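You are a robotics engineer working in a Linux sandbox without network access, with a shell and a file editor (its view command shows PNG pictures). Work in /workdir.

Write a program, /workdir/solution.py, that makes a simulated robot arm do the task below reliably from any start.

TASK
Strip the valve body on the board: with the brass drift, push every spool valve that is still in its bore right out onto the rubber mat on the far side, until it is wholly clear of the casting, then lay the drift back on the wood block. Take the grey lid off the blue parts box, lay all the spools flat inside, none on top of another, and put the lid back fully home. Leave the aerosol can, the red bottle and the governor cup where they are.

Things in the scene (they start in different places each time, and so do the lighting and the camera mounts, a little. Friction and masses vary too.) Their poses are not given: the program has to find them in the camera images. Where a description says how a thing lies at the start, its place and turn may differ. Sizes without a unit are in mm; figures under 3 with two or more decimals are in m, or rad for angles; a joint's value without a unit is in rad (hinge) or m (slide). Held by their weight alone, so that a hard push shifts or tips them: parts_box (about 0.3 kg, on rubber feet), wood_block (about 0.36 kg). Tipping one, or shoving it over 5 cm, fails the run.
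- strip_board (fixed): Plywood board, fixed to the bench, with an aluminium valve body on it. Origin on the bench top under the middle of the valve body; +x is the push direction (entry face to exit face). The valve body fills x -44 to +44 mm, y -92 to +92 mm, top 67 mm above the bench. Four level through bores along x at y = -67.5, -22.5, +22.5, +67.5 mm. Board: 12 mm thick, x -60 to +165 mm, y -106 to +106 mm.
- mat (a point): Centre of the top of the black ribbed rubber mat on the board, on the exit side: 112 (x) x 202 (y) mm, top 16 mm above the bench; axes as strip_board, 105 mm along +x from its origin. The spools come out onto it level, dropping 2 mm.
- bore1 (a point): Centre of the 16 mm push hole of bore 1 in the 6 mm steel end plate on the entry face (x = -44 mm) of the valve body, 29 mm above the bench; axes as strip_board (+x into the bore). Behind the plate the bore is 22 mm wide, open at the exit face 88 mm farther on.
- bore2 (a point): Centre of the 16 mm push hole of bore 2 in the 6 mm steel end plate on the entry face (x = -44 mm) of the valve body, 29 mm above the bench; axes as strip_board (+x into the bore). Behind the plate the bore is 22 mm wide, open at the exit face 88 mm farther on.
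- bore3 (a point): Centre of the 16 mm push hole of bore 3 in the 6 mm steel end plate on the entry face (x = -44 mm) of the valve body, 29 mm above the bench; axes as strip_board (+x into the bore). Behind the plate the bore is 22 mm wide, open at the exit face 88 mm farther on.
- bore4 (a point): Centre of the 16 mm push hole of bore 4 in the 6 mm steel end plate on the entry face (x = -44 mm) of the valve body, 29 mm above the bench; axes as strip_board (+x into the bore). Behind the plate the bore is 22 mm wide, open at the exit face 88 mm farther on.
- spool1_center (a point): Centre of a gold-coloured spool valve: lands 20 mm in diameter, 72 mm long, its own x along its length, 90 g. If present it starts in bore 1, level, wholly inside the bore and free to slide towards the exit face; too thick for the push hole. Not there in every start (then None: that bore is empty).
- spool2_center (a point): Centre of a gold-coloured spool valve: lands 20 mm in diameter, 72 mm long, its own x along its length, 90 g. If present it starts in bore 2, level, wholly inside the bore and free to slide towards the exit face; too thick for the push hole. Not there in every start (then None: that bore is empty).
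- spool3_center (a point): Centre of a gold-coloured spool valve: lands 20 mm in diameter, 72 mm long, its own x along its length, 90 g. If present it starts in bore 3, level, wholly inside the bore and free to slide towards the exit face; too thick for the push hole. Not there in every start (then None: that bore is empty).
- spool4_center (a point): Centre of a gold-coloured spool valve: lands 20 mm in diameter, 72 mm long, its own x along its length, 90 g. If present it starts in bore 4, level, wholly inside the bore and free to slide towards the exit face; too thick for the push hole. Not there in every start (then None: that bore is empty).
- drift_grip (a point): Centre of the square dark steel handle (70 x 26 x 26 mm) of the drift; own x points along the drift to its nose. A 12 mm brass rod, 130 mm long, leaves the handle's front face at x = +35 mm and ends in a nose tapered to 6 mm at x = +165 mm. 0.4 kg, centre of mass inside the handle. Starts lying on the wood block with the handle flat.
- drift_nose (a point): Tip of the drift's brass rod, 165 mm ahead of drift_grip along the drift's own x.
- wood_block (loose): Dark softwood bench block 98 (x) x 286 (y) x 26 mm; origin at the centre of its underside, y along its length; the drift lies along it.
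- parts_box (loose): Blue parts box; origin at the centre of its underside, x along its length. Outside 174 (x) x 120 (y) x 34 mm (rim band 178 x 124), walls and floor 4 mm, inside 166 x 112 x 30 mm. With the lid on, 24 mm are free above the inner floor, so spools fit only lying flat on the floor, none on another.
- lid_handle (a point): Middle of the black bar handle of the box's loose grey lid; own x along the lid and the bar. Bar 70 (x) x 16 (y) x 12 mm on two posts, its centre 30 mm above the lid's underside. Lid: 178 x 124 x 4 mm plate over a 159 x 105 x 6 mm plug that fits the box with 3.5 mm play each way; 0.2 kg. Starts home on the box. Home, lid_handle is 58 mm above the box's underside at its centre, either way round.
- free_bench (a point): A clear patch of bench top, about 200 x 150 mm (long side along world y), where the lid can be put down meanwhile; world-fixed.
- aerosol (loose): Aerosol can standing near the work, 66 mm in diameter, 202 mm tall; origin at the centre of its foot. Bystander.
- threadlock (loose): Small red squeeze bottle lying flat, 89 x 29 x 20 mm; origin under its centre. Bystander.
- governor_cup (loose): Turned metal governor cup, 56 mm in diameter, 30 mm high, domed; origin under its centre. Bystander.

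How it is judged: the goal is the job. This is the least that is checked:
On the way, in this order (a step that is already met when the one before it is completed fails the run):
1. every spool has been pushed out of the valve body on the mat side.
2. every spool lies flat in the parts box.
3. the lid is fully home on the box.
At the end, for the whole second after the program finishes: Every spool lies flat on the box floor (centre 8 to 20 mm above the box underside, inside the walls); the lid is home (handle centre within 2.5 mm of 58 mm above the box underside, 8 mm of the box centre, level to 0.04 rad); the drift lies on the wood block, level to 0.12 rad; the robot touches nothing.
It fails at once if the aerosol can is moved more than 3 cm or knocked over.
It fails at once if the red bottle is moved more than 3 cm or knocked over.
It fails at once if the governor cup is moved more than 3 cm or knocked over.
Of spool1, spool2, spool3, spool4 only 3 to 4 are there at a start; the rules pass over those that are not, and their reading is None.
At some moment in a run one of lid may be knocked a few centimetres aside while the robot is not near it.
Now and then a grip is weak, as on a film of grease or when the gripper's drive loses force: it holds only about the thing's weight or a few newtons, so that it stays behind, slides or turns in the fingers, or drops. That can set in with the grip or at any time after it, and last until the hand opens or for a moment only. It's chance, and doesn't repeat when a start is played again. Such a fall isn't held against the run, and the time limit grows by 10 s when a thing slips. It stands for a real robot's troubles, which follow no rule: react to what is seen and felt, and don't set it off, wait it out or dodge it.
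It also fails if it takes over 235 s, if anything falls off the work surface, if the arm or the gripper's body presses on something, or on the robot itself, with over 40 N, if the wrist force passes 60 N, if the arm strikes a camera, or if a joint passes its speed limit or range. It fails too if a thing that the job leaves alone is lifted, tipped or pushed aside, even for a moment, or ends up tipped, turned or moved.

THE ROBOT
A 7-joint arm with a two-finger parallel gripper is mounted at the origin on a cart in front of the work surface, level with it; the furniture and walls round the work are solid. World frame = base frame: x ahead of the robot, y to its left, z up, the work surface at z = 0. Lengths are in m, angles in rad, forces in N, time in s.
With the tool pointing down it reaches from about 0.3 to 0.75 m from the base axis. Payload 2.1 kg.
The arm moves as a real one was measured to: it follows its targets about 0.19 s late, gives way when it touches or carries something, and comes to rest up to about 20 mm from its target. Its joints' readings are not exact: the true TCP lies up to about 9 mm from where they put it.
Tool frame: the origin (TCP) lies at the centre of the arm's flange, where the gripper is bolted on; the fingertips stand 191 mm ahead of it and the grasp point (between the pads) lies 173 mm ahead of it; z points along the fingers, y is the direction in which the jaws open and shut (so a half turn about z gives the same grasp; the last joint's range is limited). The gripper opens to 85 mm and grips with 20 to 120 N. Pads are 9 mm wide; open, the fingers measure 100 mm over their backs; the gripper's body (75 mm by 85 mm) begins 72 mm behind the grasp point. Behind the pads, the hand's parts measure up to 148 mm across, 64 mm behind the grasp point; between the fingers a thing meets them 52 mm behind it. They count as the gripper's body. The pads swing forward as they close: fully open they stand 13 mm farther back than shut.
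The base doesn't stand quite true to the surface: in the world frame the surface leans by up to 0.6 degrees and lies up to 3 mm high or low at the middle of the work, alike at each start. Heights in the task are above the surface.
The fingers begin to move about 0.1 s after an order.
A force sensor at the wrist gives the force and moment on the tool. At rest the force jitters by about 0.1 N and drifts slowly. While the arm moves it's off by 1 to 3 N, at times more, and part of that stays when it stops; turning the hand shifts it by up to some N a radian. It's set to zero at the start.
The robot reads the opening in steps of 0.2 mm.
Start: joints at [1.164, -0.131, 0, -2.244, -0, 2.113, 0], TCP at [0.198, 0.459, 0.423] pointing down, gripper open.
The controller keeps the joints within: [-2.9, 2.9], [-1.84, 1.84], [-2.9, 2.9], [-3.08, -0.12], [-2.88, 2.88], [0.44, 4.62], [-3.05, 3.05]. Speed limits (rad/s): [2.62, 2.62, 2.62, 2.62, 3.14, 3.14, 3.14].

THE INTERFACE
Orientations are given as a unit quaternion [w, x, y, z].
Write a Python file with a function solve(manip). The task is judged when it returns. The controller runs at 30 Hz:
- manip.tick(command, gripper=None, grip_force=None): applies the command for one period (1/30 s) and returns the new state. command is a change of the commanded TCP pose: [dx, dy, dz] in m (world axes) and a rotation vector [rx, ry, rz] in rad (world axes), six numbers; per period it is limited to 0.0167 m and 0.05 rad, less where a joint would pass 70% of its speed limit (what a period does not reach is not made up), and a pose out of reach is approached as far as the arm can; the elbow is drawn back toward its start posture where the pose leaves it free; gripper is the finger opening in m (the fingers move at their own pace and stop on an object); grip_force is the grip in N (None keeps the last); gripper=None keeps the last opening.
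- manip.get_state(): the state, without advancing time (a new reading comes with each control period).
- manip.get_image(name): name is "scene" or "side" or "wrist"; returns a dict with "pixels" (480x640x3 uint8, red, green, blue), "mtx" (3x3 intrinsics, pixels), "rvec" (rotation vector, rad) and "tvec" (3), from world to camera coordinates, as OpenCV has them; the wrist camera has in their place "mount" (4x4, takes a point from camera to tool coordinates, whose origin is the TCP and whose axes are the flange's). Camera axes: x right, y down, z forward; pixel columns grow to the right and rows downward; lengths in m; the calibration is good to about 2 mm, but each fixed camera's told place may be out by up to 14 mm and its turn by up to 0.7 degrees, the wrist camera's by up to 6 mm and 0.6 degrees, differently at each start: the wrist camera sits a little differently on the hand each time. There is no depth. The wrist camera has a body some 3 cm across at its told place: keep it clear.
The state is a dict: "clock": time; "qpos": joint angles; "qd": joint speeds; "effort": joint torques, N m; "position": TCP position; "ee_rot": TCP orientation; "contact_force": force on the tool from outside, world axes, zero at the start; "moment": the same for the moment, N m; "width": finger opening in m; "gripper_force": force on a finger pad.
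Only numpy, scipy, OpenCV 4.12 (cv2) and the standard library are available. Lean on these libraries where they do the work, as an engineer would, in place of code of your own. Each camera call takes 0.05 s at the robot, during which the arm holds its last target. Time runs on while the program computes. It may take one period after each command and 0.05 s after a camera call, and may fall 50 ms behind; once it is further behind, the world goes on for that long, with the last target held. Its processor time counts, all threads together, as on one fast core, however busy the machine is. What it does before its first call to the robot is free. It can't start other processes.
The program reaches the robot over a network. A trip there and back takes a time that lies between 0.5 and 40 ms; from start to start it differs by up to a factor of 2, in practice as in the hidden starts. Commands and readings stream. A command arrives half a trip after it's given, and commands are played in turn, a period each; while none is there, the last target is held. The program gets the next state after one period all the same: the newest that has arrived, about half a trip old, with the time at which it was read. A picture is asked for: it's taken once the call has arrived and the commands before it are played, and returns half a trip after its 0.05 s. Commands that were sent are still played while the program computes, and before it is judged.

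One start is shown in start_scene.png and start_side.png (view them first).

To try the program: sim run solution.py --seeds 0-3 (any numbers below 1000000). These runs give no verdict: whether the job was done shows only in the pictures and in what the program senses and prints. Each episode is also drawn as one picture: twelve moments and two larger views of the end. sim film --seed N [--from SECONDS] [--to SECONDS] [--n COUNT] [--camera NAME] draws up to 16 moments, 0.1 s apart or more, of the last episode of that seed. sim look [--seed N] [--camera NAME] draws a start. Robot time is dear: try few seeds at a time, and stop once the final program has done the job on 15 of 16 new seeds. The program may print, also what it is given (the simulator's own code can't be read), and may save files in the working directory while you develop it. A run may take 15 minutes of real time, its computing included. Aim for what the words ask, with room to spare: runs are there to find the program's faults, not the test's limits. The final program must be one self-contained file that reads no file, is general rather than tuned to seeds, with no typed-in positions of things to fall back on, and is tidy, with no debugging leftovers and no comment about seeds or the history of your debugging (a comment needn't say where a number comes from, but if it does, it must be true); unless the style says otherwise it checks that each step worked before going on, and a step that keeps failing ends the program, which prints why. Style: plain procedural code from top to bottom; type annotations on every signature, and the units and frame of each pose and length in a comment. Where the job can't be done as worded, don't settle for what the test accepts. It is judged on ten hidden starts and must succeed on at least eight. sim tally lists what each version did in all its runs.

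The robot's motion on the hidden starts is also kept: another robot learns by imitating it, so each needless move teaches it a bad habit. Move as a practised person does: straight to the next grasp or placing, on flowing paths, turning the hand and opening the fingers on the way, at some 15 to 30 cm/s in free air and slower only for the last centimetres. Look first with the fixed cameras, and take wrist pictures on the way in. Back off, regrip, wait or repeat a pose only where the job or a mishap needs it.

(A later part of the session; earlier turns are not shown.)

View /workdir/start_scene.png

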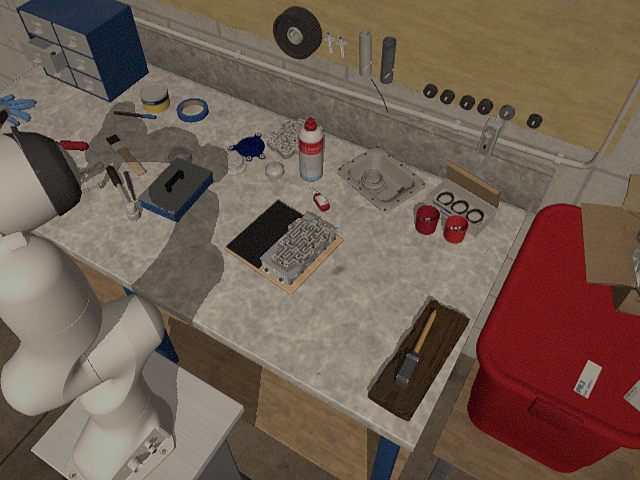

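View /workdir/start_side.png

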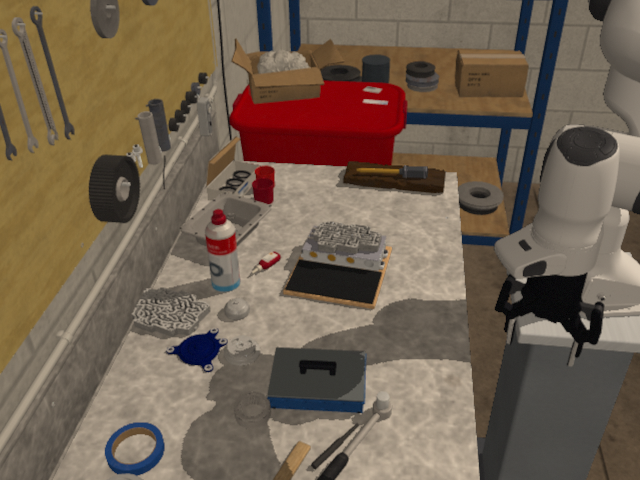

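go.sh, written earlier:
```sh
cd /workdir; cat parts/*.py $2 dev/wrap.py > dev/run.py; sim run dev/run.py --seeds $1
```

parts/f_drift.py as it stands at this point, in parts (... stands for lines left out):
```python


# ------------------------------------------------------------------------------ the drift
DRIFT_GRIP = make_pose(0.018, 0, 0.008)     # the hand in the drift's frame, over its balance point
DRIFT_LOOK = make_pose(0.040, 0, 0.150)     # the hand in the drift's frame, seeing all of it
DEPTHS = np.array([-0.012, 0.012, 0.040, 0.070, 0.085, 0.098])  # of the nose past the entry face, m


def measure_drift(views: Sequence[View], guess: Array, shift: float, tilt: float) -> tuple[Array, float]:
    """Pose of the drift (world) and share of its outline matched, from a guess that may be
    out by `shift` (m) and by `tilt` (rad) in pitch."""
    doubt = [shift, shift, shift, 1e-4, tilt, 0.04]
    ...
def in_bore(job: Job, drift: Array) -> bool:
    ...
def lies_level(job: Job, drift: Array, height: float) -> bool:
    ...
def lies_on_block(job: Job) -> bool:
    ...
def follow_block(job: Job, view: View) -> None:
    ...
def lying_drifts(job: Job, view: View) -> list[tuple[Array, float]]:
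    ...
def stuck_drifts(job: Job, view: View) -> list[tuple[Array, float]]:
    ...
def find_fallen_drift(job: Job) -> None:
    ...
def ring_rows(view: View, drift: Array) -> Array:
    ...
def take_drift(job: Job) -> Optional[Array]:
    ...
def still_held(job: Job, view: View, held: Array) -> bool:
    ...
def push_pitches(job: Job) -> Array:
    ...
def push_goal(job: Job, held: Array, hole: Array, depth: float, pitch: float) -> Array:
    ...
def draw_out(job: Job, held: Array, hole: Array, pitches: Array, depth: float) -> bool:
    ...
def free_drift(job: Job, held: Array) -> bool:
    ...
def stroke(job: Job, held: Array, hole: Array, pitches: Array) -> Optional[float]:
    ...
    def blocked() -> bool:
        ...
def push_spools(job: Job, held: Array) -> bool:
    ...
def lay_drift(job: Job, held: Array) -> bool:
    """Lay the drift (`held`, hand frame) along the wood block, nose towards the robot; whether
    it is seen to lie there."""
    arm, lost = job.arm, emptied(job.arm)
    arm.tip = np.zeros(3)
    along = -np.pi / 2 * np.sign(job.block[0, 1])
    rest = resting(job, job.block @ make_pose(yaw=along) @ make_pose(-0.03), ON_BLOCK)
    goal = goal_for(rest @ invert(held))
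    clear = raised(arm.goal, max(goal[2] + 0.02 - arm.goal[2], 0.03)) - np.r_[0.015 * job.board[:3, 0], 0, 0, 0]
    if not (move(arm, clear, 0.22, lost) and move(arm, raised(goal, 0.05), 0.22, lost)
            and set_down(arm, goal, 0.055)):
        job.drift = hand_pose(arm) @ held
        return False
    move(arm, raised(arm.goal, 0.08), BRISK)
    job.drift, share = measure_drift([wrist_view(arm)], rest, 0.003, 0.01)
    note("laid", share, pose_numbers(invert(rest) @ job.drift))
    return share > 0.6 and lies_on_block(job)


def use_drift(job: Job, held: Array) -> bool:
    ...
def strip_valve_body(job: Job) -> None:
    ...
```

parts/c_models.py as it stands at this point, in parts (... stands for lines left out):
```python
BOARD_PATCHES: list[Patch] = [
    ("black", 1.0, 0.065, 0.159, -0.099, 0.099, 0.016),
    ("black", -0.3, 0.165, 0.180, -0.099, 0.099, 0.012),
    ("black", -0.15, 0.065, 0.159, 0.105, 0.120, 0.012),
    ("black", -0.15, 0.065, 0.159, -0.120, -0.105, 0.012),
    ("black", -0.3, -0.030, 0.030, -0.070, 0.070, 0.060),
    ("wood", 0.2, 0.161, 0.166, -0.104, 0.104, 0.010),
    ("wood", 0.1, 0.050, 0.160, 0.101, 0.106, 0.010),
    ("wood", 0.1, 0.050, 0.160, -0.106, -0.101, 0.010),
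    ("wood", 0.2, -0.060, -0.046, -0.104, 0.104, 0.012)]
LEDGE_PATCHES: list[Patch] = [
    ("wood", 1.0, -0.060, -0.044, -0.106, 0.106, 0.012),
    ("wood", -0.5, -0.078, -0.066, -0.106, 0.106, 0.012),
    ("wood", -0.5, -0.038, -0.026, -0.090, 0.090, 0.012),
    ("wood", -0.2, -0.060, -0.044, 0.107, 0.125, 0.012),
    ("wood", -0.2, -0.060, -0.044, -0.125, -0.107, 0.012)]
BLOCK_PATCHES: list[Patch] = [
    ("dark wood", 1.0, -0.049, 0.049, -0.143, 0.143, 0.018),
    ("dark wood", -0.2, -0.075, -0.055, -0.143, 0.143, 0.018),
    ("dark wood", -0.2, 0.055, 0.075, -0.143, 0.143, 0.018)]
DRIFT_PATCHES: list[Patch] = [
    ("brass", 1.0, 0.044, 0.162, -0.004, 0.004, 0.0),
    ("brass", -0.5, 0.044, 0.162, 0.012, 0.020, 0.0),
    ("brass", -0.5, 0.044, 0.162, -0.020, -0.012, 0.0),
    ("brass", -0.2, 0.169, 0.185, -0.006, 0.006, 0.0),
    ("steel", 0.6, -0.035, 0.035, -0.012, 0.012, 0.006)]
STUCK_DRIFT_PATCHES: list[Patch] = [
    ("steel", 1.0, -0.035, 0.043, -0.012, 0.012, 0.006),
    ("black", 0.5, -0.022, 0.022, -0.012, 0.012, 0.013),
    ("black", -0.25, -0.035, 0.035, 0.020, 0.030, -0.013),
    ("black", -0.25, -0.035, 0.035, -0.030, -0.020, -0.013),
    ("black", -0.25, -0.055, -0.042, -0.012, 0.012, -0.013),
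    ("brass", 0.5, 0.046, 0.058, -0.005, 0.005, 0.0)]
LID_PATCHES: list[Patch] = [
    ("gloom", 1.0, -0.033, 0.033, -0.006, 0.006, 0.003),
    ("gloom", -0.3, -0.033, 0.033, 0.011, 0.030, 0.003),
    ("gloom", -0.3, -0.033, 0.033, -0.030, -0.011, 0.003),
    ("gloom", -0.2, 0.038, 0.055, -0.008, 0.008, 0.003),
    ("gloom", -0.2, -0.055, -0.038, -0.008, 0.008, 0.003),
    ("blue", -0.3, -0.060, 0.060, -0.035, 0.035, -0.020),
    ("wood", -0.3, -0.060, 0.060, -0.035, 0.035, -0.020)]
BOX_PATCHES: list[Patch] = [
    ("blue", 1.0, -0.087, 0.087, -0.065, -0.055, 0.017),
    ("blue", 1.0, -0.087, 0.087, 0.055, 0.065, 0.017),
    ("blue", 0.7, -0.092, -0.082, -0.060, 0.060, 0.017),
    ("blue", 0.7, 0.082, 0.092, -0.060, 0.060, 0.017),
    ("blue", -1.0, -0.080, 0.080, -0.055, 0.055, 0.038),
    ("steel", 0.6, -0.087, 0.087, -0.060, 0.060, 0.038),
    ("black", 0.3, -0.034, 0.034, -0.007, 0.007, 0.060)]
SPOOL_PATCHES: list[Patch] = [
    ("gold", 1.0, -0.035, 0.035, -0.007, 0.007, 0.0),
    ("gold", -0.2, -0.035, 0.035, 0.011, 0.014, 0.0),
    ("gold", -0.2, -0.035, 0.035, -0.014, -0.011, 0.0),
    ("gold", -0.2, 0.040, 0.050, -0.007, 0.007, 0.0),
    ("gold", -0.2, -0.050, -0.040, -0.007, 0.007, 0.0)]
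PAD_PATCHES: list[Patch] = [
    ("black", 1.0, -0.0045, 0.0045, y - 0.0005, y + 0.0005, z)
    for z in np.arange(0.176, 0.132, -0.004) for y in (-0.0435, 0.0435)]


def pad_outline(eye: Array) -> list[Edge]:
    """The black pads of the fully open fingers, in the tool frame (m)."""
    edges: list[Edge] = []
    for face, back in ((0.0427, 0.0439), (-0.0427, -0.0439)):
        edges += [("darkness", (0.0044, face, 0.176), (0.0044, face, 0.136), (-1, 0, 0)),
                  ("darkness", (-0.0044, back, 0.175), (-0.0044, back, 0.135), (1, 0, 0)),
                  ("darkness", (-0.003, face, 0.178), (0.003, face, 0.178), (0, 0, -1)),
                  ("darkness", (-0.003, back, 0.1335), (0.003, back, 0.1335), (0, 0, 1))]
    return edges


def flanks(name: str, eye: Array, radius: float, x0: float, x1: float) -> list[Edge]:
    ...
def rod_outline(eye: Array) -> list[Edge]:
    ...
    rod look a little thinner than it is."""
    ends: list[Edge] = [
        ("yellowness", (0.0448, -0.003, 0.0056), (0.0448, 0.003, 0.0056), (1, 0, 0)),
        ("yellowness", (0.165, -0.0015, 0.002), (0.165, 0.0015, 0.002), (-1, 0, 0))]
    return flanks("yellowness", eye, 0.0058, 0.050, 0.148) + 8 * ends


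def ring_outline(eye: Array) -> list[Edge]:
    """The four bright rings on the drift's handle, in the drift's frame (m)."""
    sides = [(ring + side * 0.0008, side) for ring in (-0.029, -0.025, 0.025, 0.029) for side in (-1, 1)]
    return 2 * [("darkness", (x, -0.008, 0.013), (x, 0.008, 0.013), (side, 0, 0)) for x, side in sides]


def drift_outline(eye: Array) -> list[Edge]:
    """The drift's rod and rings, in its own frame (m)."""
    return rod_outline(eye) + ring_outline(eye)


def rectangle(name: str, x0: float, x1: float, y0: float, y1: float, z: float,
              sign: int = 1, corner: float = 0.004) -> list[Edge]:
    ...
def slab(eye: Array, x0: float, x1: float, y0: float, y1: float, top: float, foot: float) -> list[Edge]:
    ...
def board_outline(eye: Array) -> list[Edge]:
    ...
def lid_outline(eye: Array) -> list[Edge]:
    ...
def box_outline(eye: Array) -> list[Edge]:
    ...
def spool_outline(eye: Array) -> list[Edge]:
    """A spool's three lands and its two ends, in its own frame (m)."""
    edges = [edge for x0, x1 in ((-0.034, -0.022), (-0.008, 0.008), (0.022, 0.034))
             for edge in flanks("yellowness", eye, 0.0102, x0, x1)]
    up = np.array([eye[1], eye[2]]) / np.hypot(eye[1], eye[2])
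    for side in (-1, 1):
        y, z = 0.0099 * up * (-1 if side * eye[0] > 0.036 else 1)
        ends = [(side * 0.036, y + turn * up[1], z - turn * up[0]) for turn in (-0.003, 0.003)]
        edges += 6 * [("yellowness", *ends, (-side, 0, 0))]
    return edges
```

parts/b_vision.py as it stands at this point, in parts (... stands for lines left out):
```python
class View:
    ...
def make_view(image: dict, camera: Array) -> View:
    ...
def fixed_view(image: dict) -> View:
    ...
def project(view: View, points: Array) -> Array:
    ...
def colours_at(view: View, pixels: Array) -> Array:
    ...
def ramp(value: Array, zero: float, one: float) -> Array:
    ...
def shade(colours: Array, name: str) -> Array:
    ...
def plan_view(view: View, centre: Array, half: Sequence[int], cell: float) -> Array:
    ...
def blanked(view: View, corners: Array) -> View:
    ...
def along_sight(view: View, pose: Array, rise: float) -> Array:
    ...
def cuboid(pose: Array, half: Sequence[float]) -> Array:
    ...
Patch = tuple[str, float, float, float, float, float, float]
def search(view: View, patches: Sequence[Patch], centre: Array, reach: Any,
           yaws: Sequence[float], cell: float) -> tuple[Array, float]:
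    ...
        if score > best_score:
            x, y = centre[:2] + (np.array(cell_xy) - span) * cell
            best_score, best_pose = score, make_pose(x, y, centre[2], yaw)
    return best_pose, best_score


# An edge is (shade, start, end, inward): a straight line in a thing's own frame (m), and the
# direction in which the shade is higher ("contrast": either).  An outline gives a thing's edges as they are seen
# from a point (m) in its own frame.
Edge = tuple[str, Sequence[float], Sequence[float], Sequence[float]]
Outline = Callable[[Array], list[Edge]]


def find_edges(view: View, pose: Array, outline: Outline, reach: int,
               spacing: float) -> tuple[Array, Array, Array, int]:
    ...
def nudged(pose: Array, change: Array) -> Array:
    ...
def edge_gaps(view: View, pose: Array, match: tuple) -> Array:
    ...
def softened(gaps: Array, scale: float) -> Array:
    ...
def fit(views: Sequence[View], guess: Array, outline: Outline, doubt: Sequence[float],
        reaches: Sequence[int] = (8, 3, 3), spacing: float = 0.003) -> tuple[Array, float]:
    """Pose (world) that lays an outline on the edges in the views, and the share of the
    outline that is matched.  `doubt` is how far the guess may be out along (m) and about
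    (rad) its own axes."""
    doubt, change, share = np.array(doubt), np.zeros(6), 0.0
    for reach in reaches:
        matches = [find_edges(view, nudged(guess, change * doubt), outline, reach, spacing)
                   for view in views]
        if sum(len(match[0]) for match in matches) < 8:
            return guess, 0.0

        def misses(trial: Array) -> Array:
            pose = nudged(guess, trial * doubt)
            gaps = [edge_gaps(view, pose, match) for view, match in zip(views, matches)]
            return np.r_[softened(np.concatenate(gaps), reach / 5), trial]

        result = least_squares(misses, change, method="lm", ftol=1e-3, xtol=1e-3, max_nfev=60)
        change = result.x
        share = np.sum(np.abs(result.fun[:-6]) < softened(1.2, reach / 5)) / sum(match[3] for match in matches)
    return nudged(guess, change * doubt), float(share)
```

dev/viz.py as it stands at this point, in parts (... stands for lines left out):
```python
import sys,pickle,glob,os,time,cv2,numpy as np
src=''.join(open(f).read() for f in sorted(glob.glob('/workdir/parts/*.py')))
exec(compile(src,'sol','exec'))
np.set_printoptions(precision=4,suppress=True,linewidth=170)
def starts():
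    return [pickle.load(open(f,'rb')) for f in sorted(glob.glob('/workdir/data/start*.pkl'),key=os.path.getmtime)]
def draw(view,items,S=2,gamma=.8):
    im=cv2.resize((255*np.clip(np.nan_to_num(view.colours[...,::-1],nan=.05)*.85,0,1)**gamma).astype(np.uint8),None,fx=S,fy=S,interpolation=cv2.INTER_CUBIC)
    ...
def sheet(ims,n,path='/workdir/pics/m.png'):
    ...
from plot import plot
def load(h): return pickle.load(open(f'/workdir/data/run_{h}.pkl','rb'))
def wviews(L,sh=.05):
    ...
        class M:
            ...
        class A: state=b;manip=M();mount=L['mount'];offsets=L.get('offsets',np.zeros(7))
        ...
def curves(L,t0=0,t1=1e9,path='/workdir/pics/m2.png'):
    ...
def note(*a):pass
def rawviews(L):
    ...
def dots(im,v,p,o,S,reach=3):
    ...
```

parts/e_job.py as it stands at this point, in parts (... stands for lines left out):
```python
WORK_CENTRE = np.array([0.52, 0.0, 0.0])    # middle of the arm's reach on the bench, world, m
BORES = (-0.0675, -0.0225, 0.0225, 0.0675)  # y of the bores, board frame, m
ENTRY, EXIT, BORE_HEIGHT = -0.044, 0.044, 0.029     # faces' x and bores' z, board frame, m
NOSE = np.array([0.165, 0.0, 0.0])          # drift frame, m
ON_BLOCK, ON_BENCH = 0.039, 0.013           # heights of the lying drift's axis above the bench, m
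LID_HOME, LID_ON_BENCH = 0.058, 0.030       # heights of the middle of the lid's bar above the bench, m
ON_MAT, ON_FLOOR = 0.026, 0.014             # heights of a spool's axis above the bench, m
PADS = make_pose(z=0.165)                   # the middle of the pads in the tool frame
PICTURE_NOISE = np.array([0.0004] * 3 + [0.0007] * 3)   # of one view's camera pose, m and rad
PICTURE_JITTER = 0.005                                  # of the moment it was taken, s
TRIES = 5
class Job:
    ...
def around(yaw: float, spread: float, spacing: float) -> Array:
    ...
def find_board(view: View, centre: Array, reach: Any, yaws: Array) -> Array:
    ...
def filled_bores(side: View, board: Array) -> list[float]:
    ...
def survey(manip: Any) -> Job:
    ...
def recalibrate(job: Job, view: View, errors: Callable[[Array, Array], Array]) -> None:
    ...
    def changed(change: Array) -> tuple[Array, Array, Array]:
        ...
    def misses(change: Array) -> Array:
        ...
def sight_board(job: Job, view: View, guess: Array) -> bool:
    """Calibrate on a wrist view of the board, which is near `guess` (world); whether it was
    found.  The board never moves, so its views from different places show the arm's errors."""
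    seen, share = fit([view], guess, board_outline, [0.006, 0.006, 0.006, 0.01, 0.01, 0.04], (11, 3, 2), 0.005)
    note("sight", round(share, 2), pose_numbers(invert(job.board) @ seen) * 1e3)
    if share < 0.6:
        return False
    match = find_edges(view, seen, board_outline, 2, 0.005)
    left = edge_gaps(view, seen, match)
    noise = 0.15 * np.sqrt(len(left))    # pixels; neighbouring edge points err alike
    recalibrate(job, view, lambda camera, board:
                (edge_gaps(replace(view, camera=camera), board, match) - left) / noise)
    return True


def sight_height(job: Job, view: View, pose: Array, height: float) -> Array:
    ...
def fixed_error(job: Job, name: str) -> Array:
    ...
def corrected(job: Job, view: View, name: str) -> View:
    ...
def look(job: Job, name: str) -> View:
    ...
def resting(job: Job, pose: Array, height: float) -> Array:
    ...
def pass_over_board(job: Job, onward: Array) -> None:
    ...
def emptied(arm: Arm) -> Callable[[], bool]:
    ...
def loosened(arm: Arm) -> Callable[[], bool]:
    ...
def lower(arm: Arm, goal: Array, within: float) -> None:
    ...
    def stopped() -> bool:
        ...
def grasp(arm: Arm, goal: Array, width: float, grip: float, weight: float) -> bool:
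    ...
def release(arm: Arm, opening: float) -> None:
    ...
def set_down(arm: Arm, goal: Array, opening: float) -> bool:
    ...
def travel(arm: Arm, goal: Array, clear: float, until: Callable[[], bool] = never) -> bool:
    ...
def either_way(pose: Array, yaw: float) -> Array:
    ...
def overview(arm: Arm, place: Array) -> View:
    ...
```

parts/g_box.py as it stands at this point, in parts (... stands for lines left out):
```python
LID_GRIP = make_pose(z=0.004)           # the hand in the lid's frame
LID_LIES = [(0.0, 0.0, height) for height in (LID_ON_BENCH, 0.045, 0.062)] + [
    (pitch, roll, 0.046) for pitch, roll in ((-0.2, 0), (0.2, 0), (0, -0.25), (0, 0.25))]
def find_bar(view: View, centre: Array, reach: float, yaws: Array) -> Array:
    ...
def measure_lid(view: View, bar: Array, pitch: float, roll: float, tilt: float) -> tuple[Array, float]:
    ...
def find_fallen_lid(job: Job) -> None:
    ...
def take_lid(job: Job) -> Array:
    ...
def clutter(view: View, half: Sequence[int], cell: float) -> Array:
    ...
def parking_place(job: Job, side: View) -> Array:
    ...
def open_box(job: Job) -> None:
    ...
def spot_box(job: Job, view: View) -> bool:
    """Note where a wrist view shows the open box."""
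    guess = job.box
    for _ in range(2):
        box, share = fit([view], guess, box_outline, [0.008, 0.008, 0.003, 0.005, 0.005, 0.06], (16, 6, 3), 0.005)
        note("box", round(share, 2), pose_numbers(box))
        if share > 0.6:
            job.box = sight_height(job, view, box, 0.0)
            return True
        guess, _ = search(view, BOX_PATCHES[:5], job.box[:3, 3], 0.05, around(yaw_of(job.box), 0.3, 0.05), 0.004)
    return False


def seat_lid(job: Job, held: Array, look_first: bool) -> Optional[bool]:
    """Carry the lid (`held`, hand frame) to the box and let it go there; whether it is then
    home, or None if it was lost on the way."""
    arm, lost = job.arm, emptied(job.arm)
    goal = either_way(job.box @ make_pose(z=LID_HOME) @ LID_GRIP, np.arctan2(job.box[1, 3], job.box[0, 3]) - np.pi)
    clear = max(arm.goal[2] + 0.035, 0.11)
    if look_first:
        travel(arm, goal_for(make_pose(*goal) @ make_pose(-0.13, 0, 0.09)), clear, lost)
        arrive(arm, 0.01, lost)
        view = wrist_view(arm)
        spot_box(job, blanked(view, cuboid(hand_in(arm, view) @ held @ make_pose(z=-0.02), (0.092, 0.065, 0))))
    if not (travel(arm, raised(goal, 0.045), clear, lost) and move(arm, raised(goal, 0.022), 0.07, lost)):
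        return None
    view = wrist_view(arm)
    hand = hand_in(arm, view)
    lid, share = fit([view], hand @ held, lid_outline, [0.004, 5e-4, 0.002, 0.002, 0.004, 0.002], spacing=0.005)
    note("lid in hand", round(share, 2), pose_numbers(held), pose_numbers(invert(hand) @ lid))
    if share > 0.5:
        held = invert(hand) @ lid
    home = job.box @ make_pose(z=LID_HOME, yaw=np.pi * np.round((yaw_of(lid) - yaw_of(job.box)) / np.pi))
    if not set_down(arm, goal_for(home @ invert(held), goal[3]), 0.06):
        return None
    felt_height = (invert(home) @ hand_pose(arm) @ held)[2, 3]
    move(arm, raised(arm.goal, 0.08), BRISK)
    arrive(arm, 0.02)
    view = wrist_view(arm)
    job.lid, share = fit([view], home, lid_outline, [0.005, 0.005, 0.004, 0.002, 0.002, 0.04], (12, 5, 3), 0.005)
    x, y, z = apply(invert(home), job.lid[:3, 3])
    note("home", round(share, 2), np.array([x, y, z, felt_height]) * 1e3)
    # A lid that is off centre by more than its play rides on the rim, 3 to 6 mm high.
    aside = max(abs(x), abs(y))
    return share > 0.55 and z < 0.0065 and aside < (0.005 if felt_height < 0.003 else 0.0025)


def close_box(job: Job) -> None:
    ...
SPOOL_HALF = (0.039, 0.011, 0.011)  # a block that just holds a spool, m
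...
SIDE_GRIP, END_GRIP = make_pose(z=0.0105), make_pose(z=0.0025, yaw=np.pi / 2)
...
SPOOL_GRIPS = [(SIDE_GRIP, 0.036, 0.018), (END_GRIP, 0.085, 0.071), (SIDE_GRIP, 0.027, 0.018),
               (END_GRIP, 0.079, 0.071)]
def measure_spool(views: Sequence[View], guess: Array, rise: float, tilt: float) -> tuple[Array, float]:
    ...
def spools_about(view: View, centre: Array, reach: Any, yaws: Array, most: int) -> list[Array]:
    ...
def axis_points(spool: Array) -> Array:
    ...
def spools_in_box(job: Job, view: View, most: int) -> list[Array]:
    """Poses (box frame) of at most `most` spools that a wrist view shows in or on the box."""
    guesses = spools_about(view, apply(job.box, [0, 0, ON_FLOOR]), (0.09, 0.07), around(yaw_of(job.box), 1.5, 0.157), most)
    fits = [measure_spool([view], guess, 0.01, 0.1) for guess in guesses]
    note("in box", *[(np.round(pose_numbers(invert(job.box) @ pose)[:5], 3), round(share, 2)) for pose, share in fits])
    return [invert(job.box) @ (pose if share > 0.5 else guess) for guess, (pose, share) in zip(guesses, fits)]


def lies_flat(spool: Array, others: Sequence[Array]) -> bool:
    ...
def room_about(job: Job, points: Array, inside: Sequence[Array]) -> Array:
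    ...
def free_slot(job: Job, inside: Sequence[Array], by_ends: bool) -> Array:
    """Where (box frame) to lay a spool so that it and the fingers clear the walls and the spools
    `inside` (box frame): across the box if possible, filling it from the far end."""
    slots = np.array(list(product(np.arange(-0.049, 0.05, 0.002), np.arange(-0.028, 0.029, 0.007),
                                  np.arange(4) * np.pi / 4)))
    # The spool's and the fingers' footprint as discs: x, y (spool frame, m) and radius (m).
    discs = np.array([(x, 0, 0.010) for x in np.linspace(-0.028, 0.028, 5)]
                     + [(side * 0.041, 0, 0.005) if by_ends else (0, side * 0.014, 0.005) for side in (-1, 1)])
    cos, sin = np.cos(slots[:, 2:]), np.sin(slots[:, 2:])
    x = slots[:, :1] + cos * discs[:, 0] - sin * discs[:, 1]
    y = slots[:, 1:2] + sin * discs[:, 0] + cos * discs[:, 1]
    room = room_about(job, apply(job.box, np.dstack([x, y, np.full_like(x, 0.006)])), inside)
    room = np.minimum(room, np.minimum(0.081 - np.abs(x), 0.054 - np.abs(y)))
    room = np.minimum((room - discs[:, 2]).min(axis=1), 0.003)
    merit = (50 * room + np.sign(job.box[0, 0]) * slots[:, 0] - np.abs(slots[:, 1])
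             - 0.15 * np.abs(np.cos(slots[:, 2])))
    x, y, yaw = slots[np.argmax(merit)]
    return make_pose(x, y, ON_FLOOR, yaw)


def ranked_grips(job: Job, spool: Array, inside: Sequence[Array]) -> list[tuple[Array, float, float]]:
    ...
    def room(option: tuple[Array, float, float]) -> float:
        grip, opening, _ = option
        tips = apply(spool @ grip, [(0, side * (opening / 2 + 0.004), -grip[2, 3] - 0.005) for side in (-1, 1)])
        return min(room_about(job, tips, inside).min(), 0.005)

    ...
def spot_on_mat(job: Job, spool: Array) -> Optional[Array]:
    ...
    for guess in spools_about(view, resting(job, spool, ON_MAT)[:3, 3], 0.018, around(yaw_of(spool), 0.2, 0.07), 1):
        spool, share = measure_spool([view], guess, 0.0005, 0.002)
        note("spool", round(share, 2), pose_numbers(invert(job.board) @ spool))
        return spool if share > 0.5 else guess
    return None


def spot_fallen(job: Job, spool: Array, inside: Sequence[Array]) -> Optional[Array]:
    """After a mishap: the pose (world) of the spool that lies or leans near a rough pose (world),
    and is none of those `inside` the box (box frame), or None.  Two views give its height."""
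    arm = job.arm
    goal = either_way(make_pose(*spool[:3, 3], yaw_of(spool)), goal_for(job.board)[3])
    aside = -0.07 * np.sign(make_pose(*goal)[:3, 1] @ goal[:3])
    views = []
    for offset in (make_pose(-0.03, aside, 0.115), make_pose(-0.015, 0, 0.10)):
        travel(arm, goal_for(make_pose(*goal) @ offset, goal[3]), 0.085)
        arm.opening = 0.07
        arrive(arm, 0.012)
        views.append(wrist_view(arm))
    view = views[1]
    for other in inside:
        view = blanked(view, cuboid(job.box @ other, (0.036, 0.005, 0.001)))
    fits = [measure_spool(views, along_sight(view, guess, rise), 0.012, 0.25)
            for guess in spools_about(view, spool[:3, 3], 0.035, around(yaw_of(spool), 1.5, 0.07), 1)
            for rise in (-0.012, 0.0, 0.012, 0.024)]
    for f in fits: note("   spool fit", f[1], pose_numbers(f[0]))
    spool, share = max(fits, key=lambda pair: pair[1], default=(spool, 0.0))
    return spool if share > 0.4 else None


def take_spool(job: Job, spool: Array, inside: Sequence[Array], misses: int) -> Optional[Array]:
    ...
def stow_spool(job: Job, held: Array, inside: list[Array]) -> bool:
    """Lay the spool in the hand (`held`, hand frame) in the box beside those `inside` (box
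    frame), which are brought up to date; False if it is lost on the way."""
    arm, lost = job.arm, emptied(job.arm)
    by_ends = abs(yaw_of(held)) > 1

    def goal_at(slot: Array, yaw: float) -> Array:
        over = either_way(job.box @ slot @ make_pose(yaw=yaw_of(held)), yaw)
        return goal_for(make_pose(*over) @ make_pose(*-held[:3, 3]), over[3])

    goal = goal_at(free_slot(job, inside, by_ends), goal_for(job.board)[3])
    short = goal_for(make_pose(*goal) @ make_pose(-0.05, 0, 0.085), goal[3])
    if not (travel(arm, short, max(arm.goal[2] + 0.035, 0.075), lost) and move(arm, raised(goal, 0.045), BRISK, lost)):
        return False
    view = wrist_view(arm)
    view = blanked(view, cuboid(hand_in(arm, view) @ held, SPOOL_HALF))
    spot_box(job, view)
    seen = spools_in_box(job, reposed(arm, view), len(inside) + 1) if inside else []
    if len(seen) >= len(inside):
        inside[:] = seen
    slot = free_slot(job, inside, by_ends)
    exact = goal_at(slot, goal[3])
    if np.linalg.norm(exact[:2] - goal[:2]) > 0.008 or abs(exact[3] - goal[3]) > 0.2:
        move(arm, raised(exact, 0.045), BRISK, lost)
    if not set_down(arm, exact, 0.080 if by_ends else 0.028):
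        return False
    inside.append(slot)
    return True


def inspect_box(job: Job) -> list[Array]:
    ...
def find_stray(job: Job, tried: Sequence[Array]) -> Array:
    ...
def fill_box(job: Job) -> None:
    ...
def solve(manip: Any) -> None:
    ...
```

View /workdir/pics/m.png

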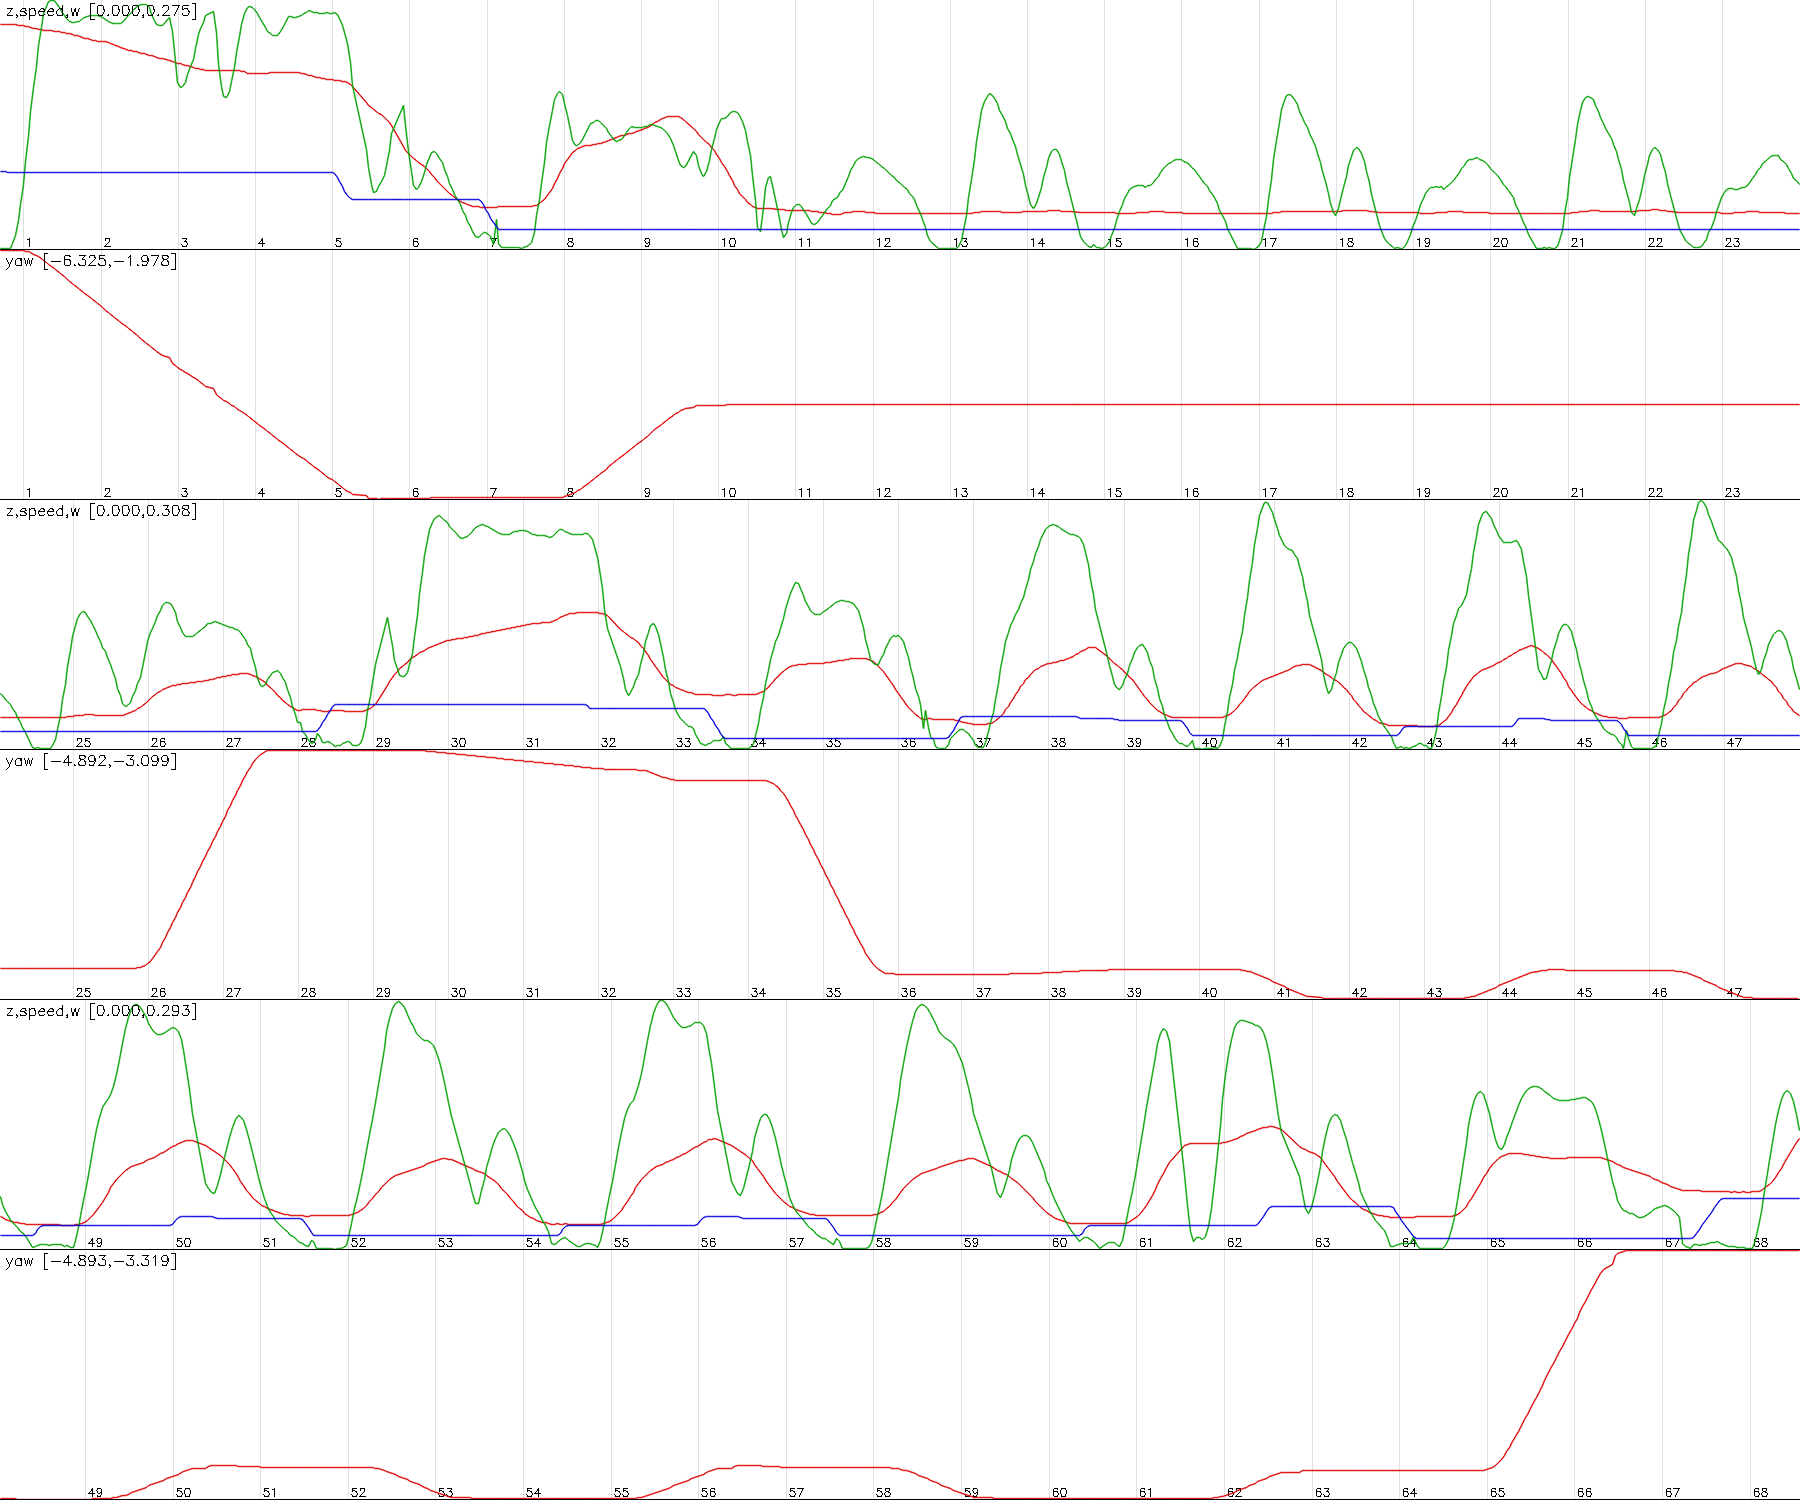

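```bash
cd /workdir; python3 - <<'E'
exec(open('dev/ed.py').read())
ed('f_drift.py','0.085, 0.098])','0.085, 0.100])')
ed('c_models.py','''its own frame (m)."""
    edges = [edge for x0''','''its own frame (m).  Blur makes the lands look
    a little thicker than they are."""
    edges = [edge for x0''')
ed('b_vision.py','''direction in which the shade is higher ("contrast": either).  An outline gives a thing's edges as they are seen
# from a point''','''direction in which the shade is higher (for "contrast", either way).  An outline gives a
# thing's edges as they are seen from a point''')
E
cat > dev/build.py <<'E'
import glob,re,ast
s=''.join(open(f).read() for f in sorted(glob.glob('/workdir/parts/*.py')))
s=''.join(l for l in s.splitlines(True) if not re.match(r'\s*(for f in fits: )?note\(',l))
open('/workdir/solution.py','w').write(s)
t=ast.parse(s)
for i,l in enumerate(s.splitlines(),1):
    if len(l)>110:print('long',i,len(l),l.strip()[:70])
used={n.id for n in ast.walk(t) if isinstance(n,ast.Name) and isinstance(n.ctx,ast.Load)}|{n.attr for n in ast.walk(t) if isinstance(n,ast.Attribute)}
for n in t.body:
    for x in ([n.name] if hasattr(n,'name') else [y.id for y in ast.walk(n) if isinstance(y,ast.Name) and isinstance(y.ctx,ast.Store)] if not isinstance(n,(ast.Import,ast.ImportFrom)) else [a.asname or a.name for a in n.names]):
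        if x not in used and x!='solve':print('unused',x)
for f in ast.walk(t):
    if isinstance(f,ast.FunctionDef):
        if f.returns is None or any(a.annotation is None for a in f.args.args):print('annot',f.name)
        ld={n.id for n in ast.walk(f) if isinstance(n,ast.Name) and isinstance(n.ctx,ast.Load)}
        st={n.id for n in ast.walk(f) if isinstance(n,ast.Name) and isinstance(n.ctx,ast.Store)}|{a.arg for a in f.args.args}
        if st-ld-{'_'}:print('unusedvar',f.name,st-ld-{'_'})
print(len(s.splitlines()),'lines','note(' in s)
E
python3 dev/build.py
```

```text
long 297 111 share = np.sum(np.abs(result.fun[:-6]) < softened(1.2, reach / 5)) / s
long 807 111 seen, share = fit([view], guess, board_outline, [0.006, 0.006, 0.006, 
long 822 111 recalibrate(job, view, lambda camera, board: ((invert(board) @ camera 
long 1155 113 if not (travel(arm, overlook, arm.goal[2] + 0.06, lost) and move(arm, 
long 1160 113 guess, _ = search(view, LEDGE_PATCHES, job.board[:3, 3], 0.016, around
long 1191 112 clear = raised(arm.goal, max(goal[2] + 0.02 - arm.goal[2], 0.03)) - np
long 1369 114 box, share = fit([view], guess, box_outline, [0.008, 0.008, 0.003, 0.0
long 1373 113 guess, _ = search(view, BOX_PATCHES[:5], job.box[:3, 3], 0.05, around(
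long 1381 115 goal = either_way(job.box @ make_pose(z=LID_HOME) @ LID_GRIP, np.arcta
long 1387 111 spot_box(job, blanked(view, cuboid(hand_in(arm, view) @ held @ make_po
long 1392 112 lid, share = fit([view], hand @ held, lid_outline, [0.004, 5e-4, 0.002
long 1402 113 job.lid, share = fit([view], home, lid_outline, [0.005, 0.005, 0.004, 
long 1462 123 guesses = spools_about(view, apply(job.box, [0, 0, ON_FLOOR]), (0.09, 
long 1502 111 + [(side * 0.041, 0, 0.005) if by_ends else (0, side * 0.014, 0.005) f
long 1519 112 tips = apply(spool @ grip, [(0, side * (opening / 2 + 0.004), -grip[2,
long 1537 116 for guess in spools_about(view, resting(job, spool, ON_MAT)[:3, 3], 0.
long 1596 119 if not (travel(arm, short, max(arm.goal[2] + 0.035, 0.075), lost) and 
unusedvar pad_outline {'eye'}
unusedvar ring_outline {'eye'}
1711 lines False
```

```bash
cd /workdir; export OPENBLAS_NUM_THREADS=1; python3 - <<'E'
exec(open('dev/ed.py').read())
ed('b_vision.py','''        share = np.sum(np.abs(result.fun[:-6]) < softened(1.2, reach / 5)) / sum(match[3] for match in matches)''',
'''        close = np.abs(result.fun[:-6]) < softened(1.2, reach / 5)
        share = close.sum() / sum(match[3] for match in matches)''')
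ed('c_models.py','def pad_outline(eye','def pad_outline(_eye','def ring_outline(eye','def ring_outline(_eye')
ed('e_job.py','[0.006, 0.006, 0.006, 0.01, 0.01, 0.04], (11','[0.006] * 3 + [0.01, 0.01, 0.04], (11',
'lambda camera, board: ((invert(board)','lambda camera, board:\n                ((invert(board)')
ed('f_drift.py','arm.goal[2] + 0.06, lost) and move','arm.goal[2] + 0.06, lost)\n            and move',
'job.board[:3, 3], 0.016, around','job.board[:3, 3], 0.016,\n                      around',
'''    clear = raised(arm.goal, max(goal[2] + 0.02 - arm.goal[2], 0.03)) - np.r_[0.015 * job.board[:3, 0], 0, 0, 0]
''','''    clear = raised(arm.goal, max(goal[2] + 0.02 - arm.goal[2], 0.03))
    clear[:3] -= 0.015 * job.board[:3, 0]
''')
ed('g_box.py','0.005, 0.005, 0.06], (16, 6, 3), 0.005)','0.005, 0.005, 0.06],\n                         (16, 6, 3), 0.005)',
'job.box[:3, 3], 0.05, around','job.box[:3, 3], 0.05,\n                          around',
'''    goal = either_way(job.box @ make_pose(z=LID_HOME) @ LID_GRIP, np.arctan2(job.box[1, 3], job.box[0, 3]) - np.pi)
''','''    unwound = np.arctan2(job.box[1, 3], job.box[0, 3]) - np.pi
    goal = either_way(job.box @ make_pose(z=LID_HOME) @ LID_GRIP, unwound)
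''',
'''        spot_box(job, blanked(view, cuboid(hand_in(arm, view) @ held @ make_pose(z=-0.02), (0.092, 0.065, 0))))
''','''        plate = cuboid(hand_in(arm, view) @ held @ make_pose(z=-0.02), (0.092, 0.065, 0))
        spot_box(job, blanked(view, plate))
''',
'0.004, 0.002], spacing=0.005)','0.004, 0.002],\n                     spacing=0.005)',
'0.002, 0.002, 0.04], (12, 5, 3), 0.005)','0.002, 0.002, 0.04],\n                         (12, 5, 3), 0.005)',
'(0.09, 0.07), around(','(0.09, 0.07),\n                           around(',
('    discs = np.array([(x, 0','    cos, sin = np.cos(slots'),'''    tips = [(side * 0.041, 0, 0.005) if by_ends else (0, side * 0.014, 0.005) for side in (-1, 1)]
    discs = np.array([(x, 0, 0.010) for x in np.linspace(-0.028, 0.028, 5)] + tips)
''',
'''        tips = apply(spool @ grip, [(0, side * (opening / 2 + 0.004), -grip[2, 3] - 0.005) for side in (-1, 1)])
        return min(room_about(job, tips, inside)''','''        tips = [(0, side * (opening / 2 + 0.004), -grip[2, 3] - 0.005) for side in (-1, 1)]
        return min(room_about(job, apply(spool @ grip, tips), inside)''',
('    for guess in spools_about(view, resting(job, spool, ON_MAT)','def spot_fallen'),'''    found = spools_about(view, resting(job, spool, ON_MAT)[:3, 3], 0.018,
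                         around(yaw_of(spool), 0.2, 0.07), 1)
    if not found:
        return None
    spool, share = measure_spool([view], found[0], 0.0005, 0.002)
    note("spool", round(share, 2), pose_numbers(invert(job.board) @ spool))
    return spool if share > 0.5 else found[0]


''',
'0.075), lost) and move','0.075), lost)\n            and move')
E
python3 dev/build.py
sed "s/__DROPS__/{(0.9,1):0.75,(3.9,1):6.9}/" dev/h_drift.py > /tmp/h.py; cat >> /tmp/h.py <<'E'
_fs=free_slot
def free_slot(job,inside,by_ends):
    if _S['n'].get(0.9)==4: return make_pose((inside[0][0,3]+inside[1][0,3])/2-.012,0,ON_FLOOR+.02,0.)
    return _fs(job,inside,by_ends)
_rg=ranked_grips
def ranked_grips(job,spool,inside):
    r=_rg(job,spool,inside);note('grips',[x[1] for x in r]);return r
E
bash dev/go.sh 127 /tmp/h.py | grep -v ' cal \|rings' | cut -c1-260
```

```text
unusedvar pad_outline {'_eye'}
unusedvar ring_outline {'_eye'}
1726 lines False
seed 127: ran (104.2 s, 3.21 s of it while the program computed)
  peaks (forces smoothed over 0.04 s; joint_speed as a share of its limit): {'wrist_N': 13.21, 'joint_speed': 0.43}
  printed:
    0 bores [0.79 0.73 1.03 0.89]
    3.6 sight 0.95 [ -4.3769 -29.4393  -2.2143   5.777    0.8332   2.4501]
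    3.8 sight 0.79 [-1.1391  6.1927  5.8524  7.3778 -0.2354 -1.5413]
    4.8 drift high 0.9067796610169492 [ 0.6116 -0.314   0.04    3.0928  0.0021 -0.0015]
    5.3 drift low 0.940677966101695 [-0.3247  0.043   0.0418  1.3564 -0.001  -0.0001]
    6.7 grasp 0.021593 [1.2166 1.064  1.4906]
    6.7 held 0.8488372093023255 [-0.0192 -0.0002 -0.0088  0.0007 -0.003  -0.    ]
    8.9 sight 0.92 [ 7.9056  8.2843 -3.083   1.1119 -0.3755  0.8069]
    8.9 pitches [0.087  0.087  0.087  0.087  0.087  0.0729]
    12.2 push [0.0675 0.0297] 0.09557827939361452 [-0.5988 -2.0622  4.2534] [-0.0014  0.0034 -0.0011]
    the drift slipped
    looking for the drift
    16.0 block 0.7805444002151489 0.7311135530471802 [-0.0093  0.0107 -0.     -0.05   -0.0012 -0.0026]
    16.0 stuck 1.4466558694839478 [-0.2173  0.0351  0.0221  0.06   -0.0028  0.0068]
    16.0 fallen 0.9344872236251831 [ 0.6009 -0.1933  0.0253  1.7384  0.      0.    ]
    16.0   fit 0.864406779661017 [-0.2163  0.036   0.0273  0.0217 -0.1246  0.0068]
    16.0   fit 0.8389830508474576 [-0.2164  0.0355  0.0385  0.0276  0.0031  0.0062]
    16.0   fit 0.6949152542372882 [-0.2135  0.0369  0.0359  0.025   0.0859  0.0078]
    16.0   fit 0.9067796610169492 [-0.2184  0.0368  0.0368  0.0251  0.1398  0.0038]
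    17.3 drift high 0.7711864406779662 [ 0.6005 -0.1925  0.045   1.7611  0.127  -0.0022]
    17.7 drift low 0.5338983050847458 [-0.2139  0.0365  0.0413  0.0323  0.1154  0.0047]
    19.6 grasp 0.0 [1.0633 0.4552 1.1354]
    looking for the drift
    21.6 block 0.7808297276496887 0.7341123819351196 [-0.0093  0.0107 -0.     -0.05   -0.0012 -0.0026]
    21.6 stuck 1.4210634231567383 [-0.2188  0.0445  0.0221  0.06   -0.0028  0.0068]
    21.6 fallen 0.8898971080780029 [ 0.5902 -0.1925  0.0252  1.8184  0.      0.    ]
    21.6   fit 0.9491525423728814 [-0.2229  0.0459  0.0168  0.086  -0.0155  0.0067]
    21.6   fit 0.8305084745762712 [-0.2245  0.0459  0.0135  0.0896  0.0518  0.0067]
    21.6   fit 0.8559322033898306 [-0.2212  0.0445  0.0338  0.0973  0.1196  0.0074]
    21.6   fit 0.288135593220339 [-0.2087  0.046   0.0466  0.0954  0.2266  0.0074]
    23.0 drift high 0.9491525423728814 [ 0.592  -0.2031  0.0146  1.8168 -0.0103  0.    ]
    23.4 drift low 0.9661016949152542 [-0.2236  0.047   0.0133  0.0864 -0.0124  0.0067]
    25.1 grasp 0.021895 [-0.5655 -0.2431  1.0667]
    25.1 held 1.0 [-0.0188  0.0001 -0.008   0.0029  0.0001  0.    ]
    26.3 sight 0.92 [ 0.9711  0.1324  0.1706  3.9961 -0.0124 -0.1218]
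    26.3 pitches [0.0833 0.0833 0.0833 0.0833 0.0833 0.0729]
    29.6 push [0.0225 0.0297] 0.0964260746016366 [ 0.4376 -2.0779  1.6871] [-0.0007  0.0026 -0.0005]
    33.6 push [-0.0225  0.0297] 0.09675327974561951 [-0.1751 -0.6463  0.6623] [-0.0004  0.0023 -0.0005]
    37.6 push [-0.0675  0.0297] 0.09699442511677217 [-0.8052 -0.7571  0.5049] [-0.0001  0.0023 -0.0006]
    41.3 down [-0.7712  0.3751  2.2566] [-0.8128  0.7218  0.274 ]
    42.2 laid 0.9693877551020408 [ 0.0019 -0.0005  0.0046 -0.0044 -0.0059  0.    ]
    45.1 lid 0.98 [ 0.2948  0.1584  0.0635 -1.5649 -0.0091  0.0157]
    46.8 grasp 0.012835000000000001 [ 0.0021 -0.7853  0.4567]
    46.8 park 0.24881440824264034 [0.375  0.065  0.     1.5708 0.     0.    ]
    49.9 down [0.9365 1.1465 3.1656] [ 0.6894 -0.6532  2.6954]
    52.0 sight 0.8 [ 2.7578 -0.0558 -0.3187  3.0545 -0.7855 -4.1384]
    52.0 spool 0.65 [ 0.0895 -0.0656  0.0262  0.0409 -0.0036  0.0067]
    52.0 grips [0.036, 0.027, 0.079, 0.085]
    53.4 grasp 0.01661 [1.0907 0.1251 2.9109]
    a spool slipped
    55.7 box 0.7 [ 0.4003  0.2859  0.0025  0.1661 -0.0054  0.0017]
    55.7 in box
    57.0 sight 0.89 [-0.6561  0.1721 -0.9026  1.7281 -4.6168  1.6395]
    57.0 spool 0.8 [ 0.0888 -0.0207  0.0261  0.0535 -0.0002  0.004 ]
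    57.0 grips [0.036, 0.027, 0.079, 0.085]
    58.4 grasp 0.01661 [ 0.1393 -0.283   2.3918]
    59.8 box 0.67 [0.401  0.2883 0.0019 0.1682 0.0033 0.0075]
    60.8 down [-0.2477 -0.5582  1.4639] [ 0.0856 -0.063  -0.3017]
    62.7 sight 0.78 [-0.0745  1.1172  0.8273  1.5094 -6.6956 -2.8032]
    62.7 spool 1.0 [0.089  0.0296 0.0261 0.1017 0.0014 0.0039]
    62.7 grips [0.027, 0.036, 0.079, 0.085]
    64.1 grasp 0.01661 [ 0.2249 -0.0031  1.8326]
    65.5 box 0.75 [ 0.4011  0.2884  0.0028  0.1677 -0.0025  0.0074]
    65.5 in box (array([ 0.049,  0.001,  0.014, -1.565, -0.017]), 0.76)
    66.5 down [ 0.5001 -1.0285  1.7226] [ 1.0521  0.623  -0.7894]
    68.4 sight 0.62 [-0.3427  0.7316  1.7003  1.1698 -4.3569 -0.7962]
    68.4 spool 1.0 [0.0892 0.0703 0.0261 0.0763 0.0027 0.0044]
    68.4 grips [0.036, 0.027, 0.079, 0.085]
    69.7 grasp 0.01661 [-0.4944 -0.0174  2.1372]
    71.0 box 0.72 [ 0.4012  0.2885  0.0037  0.1688 -0.0045  0.0094]
    71.0 in box (array([ 0.051,  0.003,  0.019, -1.582, -0.065]), 1.0) (array([ 0.017,  0.002,  0.019, -1.584, -0.07 ]), 0.82)
    73.5 down [ 0.4907 -0.198   1.504 ] [-1.2632  1.5173 -0.1052]
    75.4 box 0.79 [ 0.4022  0.2868  0.005   0.1604 -0.0086  0.0018]
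    75.4 in box (array([ 0.053,  0.003,  0.013, -1.566, -0.002]), 0.84) (array([ 0.018,  0.001,  0.017, -1.572,  0.009]), 0.86) (array([ 0.011, -0.003,  0.015, -0.005,  0.002]), 0.28)
    a spool lies askew in the box; laying it again
    77.0    spool fit 0.65 [ 0.4199  0.2881  0.0125 -1.3971  0.0851  0.0006]
    77.0    spool fit 0.58 [ 0.4183  0.2914  0.0192 -1.4199 -0.0451  0.0002]
    77.0    spool fit 0.64 [ 0.4197  0.2889  0.0131 -1.4069 -0.0521 -0.0001]
    77.0    spool fit 0.49 [ 0.4192  0.2905  0.0184 -1.399   0.0732  0.0004]
    77.0 grips [0.085, 0.079, 0.027, 0.036]
    79.9 grasp 0.069611 [0.9854 6.4298 7.4728]
    82.2 box 0.77 [ 0.4032  0.2869  0.0043  0.1567 -0.0012  0.0042]
    82.2 in box (array([ 0.05 , -0.02 ,  0.016,  0.886,  0.036]), 1.0) (array([0.009, 0.009, 0.016, 1.274, 0.055]), 0.98)
    84.7 down [-1.558  -0.485   0.9771] [-0.9307  1.1171  0.1204]
    86.7 box 0.77 [ 0.4042  0.2859  0.0052  0.1447 -0.0046  0.0023]
    86.7 in box (array([ 0.05 , -0.019,  0.019,  0.899, -0.011]), 0.98) (array([0.009, 0.01 , 0.018, 1.269, 0.004]), 1.0) (array([-0.024,  0.   ,  0.016,  1.562, -0.03 ]), 1.0)
    a spool is missing; looking for it
    86.7 stray scene 0.7652623653411865 [ 0.564  0.18   0.016 -1.1    0.     0.   ]
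    88.8    spool fit 0.52 [ 0.5567  0.1743  0.0253 -1.0969 -0.0707 -0.0001]
    88.8    spool fit 0.43 [ 0.5565  0.1746  0.0259 -1.1067 -0.1081  0.0004]
    88.8    spool fit 0.54 [ 0.5565  0.1745  0.0259 -1.0976 -0.0617 -0.0001]
    88.8    spool fit 0.53 [ 0.5556  0.1752  0.0287 -1.0918 -0.0261 -0.0001]
    88.8 grips [0.036, 0.085, 0.027, 0.079]
    91.0 grasp 0.01661 [2.4813 1.3353 4.4741]
    92.7 box 0.59 [0.403  0.2877 0.0044 0.1573 0.0035 0.0025]
    92.7 box 0.74 [ 0.4029  0.2874  0.0044  0.1602  0.0045 -0.0053]
    92.7 in box (array([ 0.05 , -0.019,  0.015,  0.891, -0.011]), 0.98) (array([0.006, 0.019, 0.014, 0.935, 0.005]), 0.0) (array([-0.027,  0.001,  0.012,  1.536, -0.053]), 1.0)
    93.9 down [-0.5101 -1.5532  1.1012] [ 0.5414 -0.0578  0.108 ]
    95.3 box 0.79 [0.4023 0.2844 0.0046 0.1791 0.0035 0.0066]
    95.3 in box (array([0.046, 0.023, 0.02 , 0.777, 0.06 ]), 0.94) (array([ 0.052, -0.021,  0.015,  0.849, -0.003]), 1.0) (array([ 0.004,  0.01 ,  0.015,  1.276, -0.021]), 0.74) (array([-0.024,  0.002,  0.021,  1.573,  0.014]), 0.88)
    96.5 lid 0.84 [ 0.0751  0.2154  0.0298  2.979  -0.0031  0.0021]
    98.1 grasp 0.012684 [0.8479 1.2992 1.4747]
    100.5 lid in hand 0.88 [-0.0013  0.     -0.0055 -3.1416 -0.0025  0.    ] [-0.0008  0.     -0.0051 -3.1398 -0.004   0.0004]
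    101.4 down [-0.0552  0.5666  1.7742] [-0.9036 -0.4828  0.3158]
    102.7 home 0.82 [0.2171 0.3655 3.9926 0.6595]
    done: 4 spools boxed, lid home, drift on its block
    log b31fb2
seed 127 drawn, picture: /workdir/pics/film_27_127.png
1 run
```

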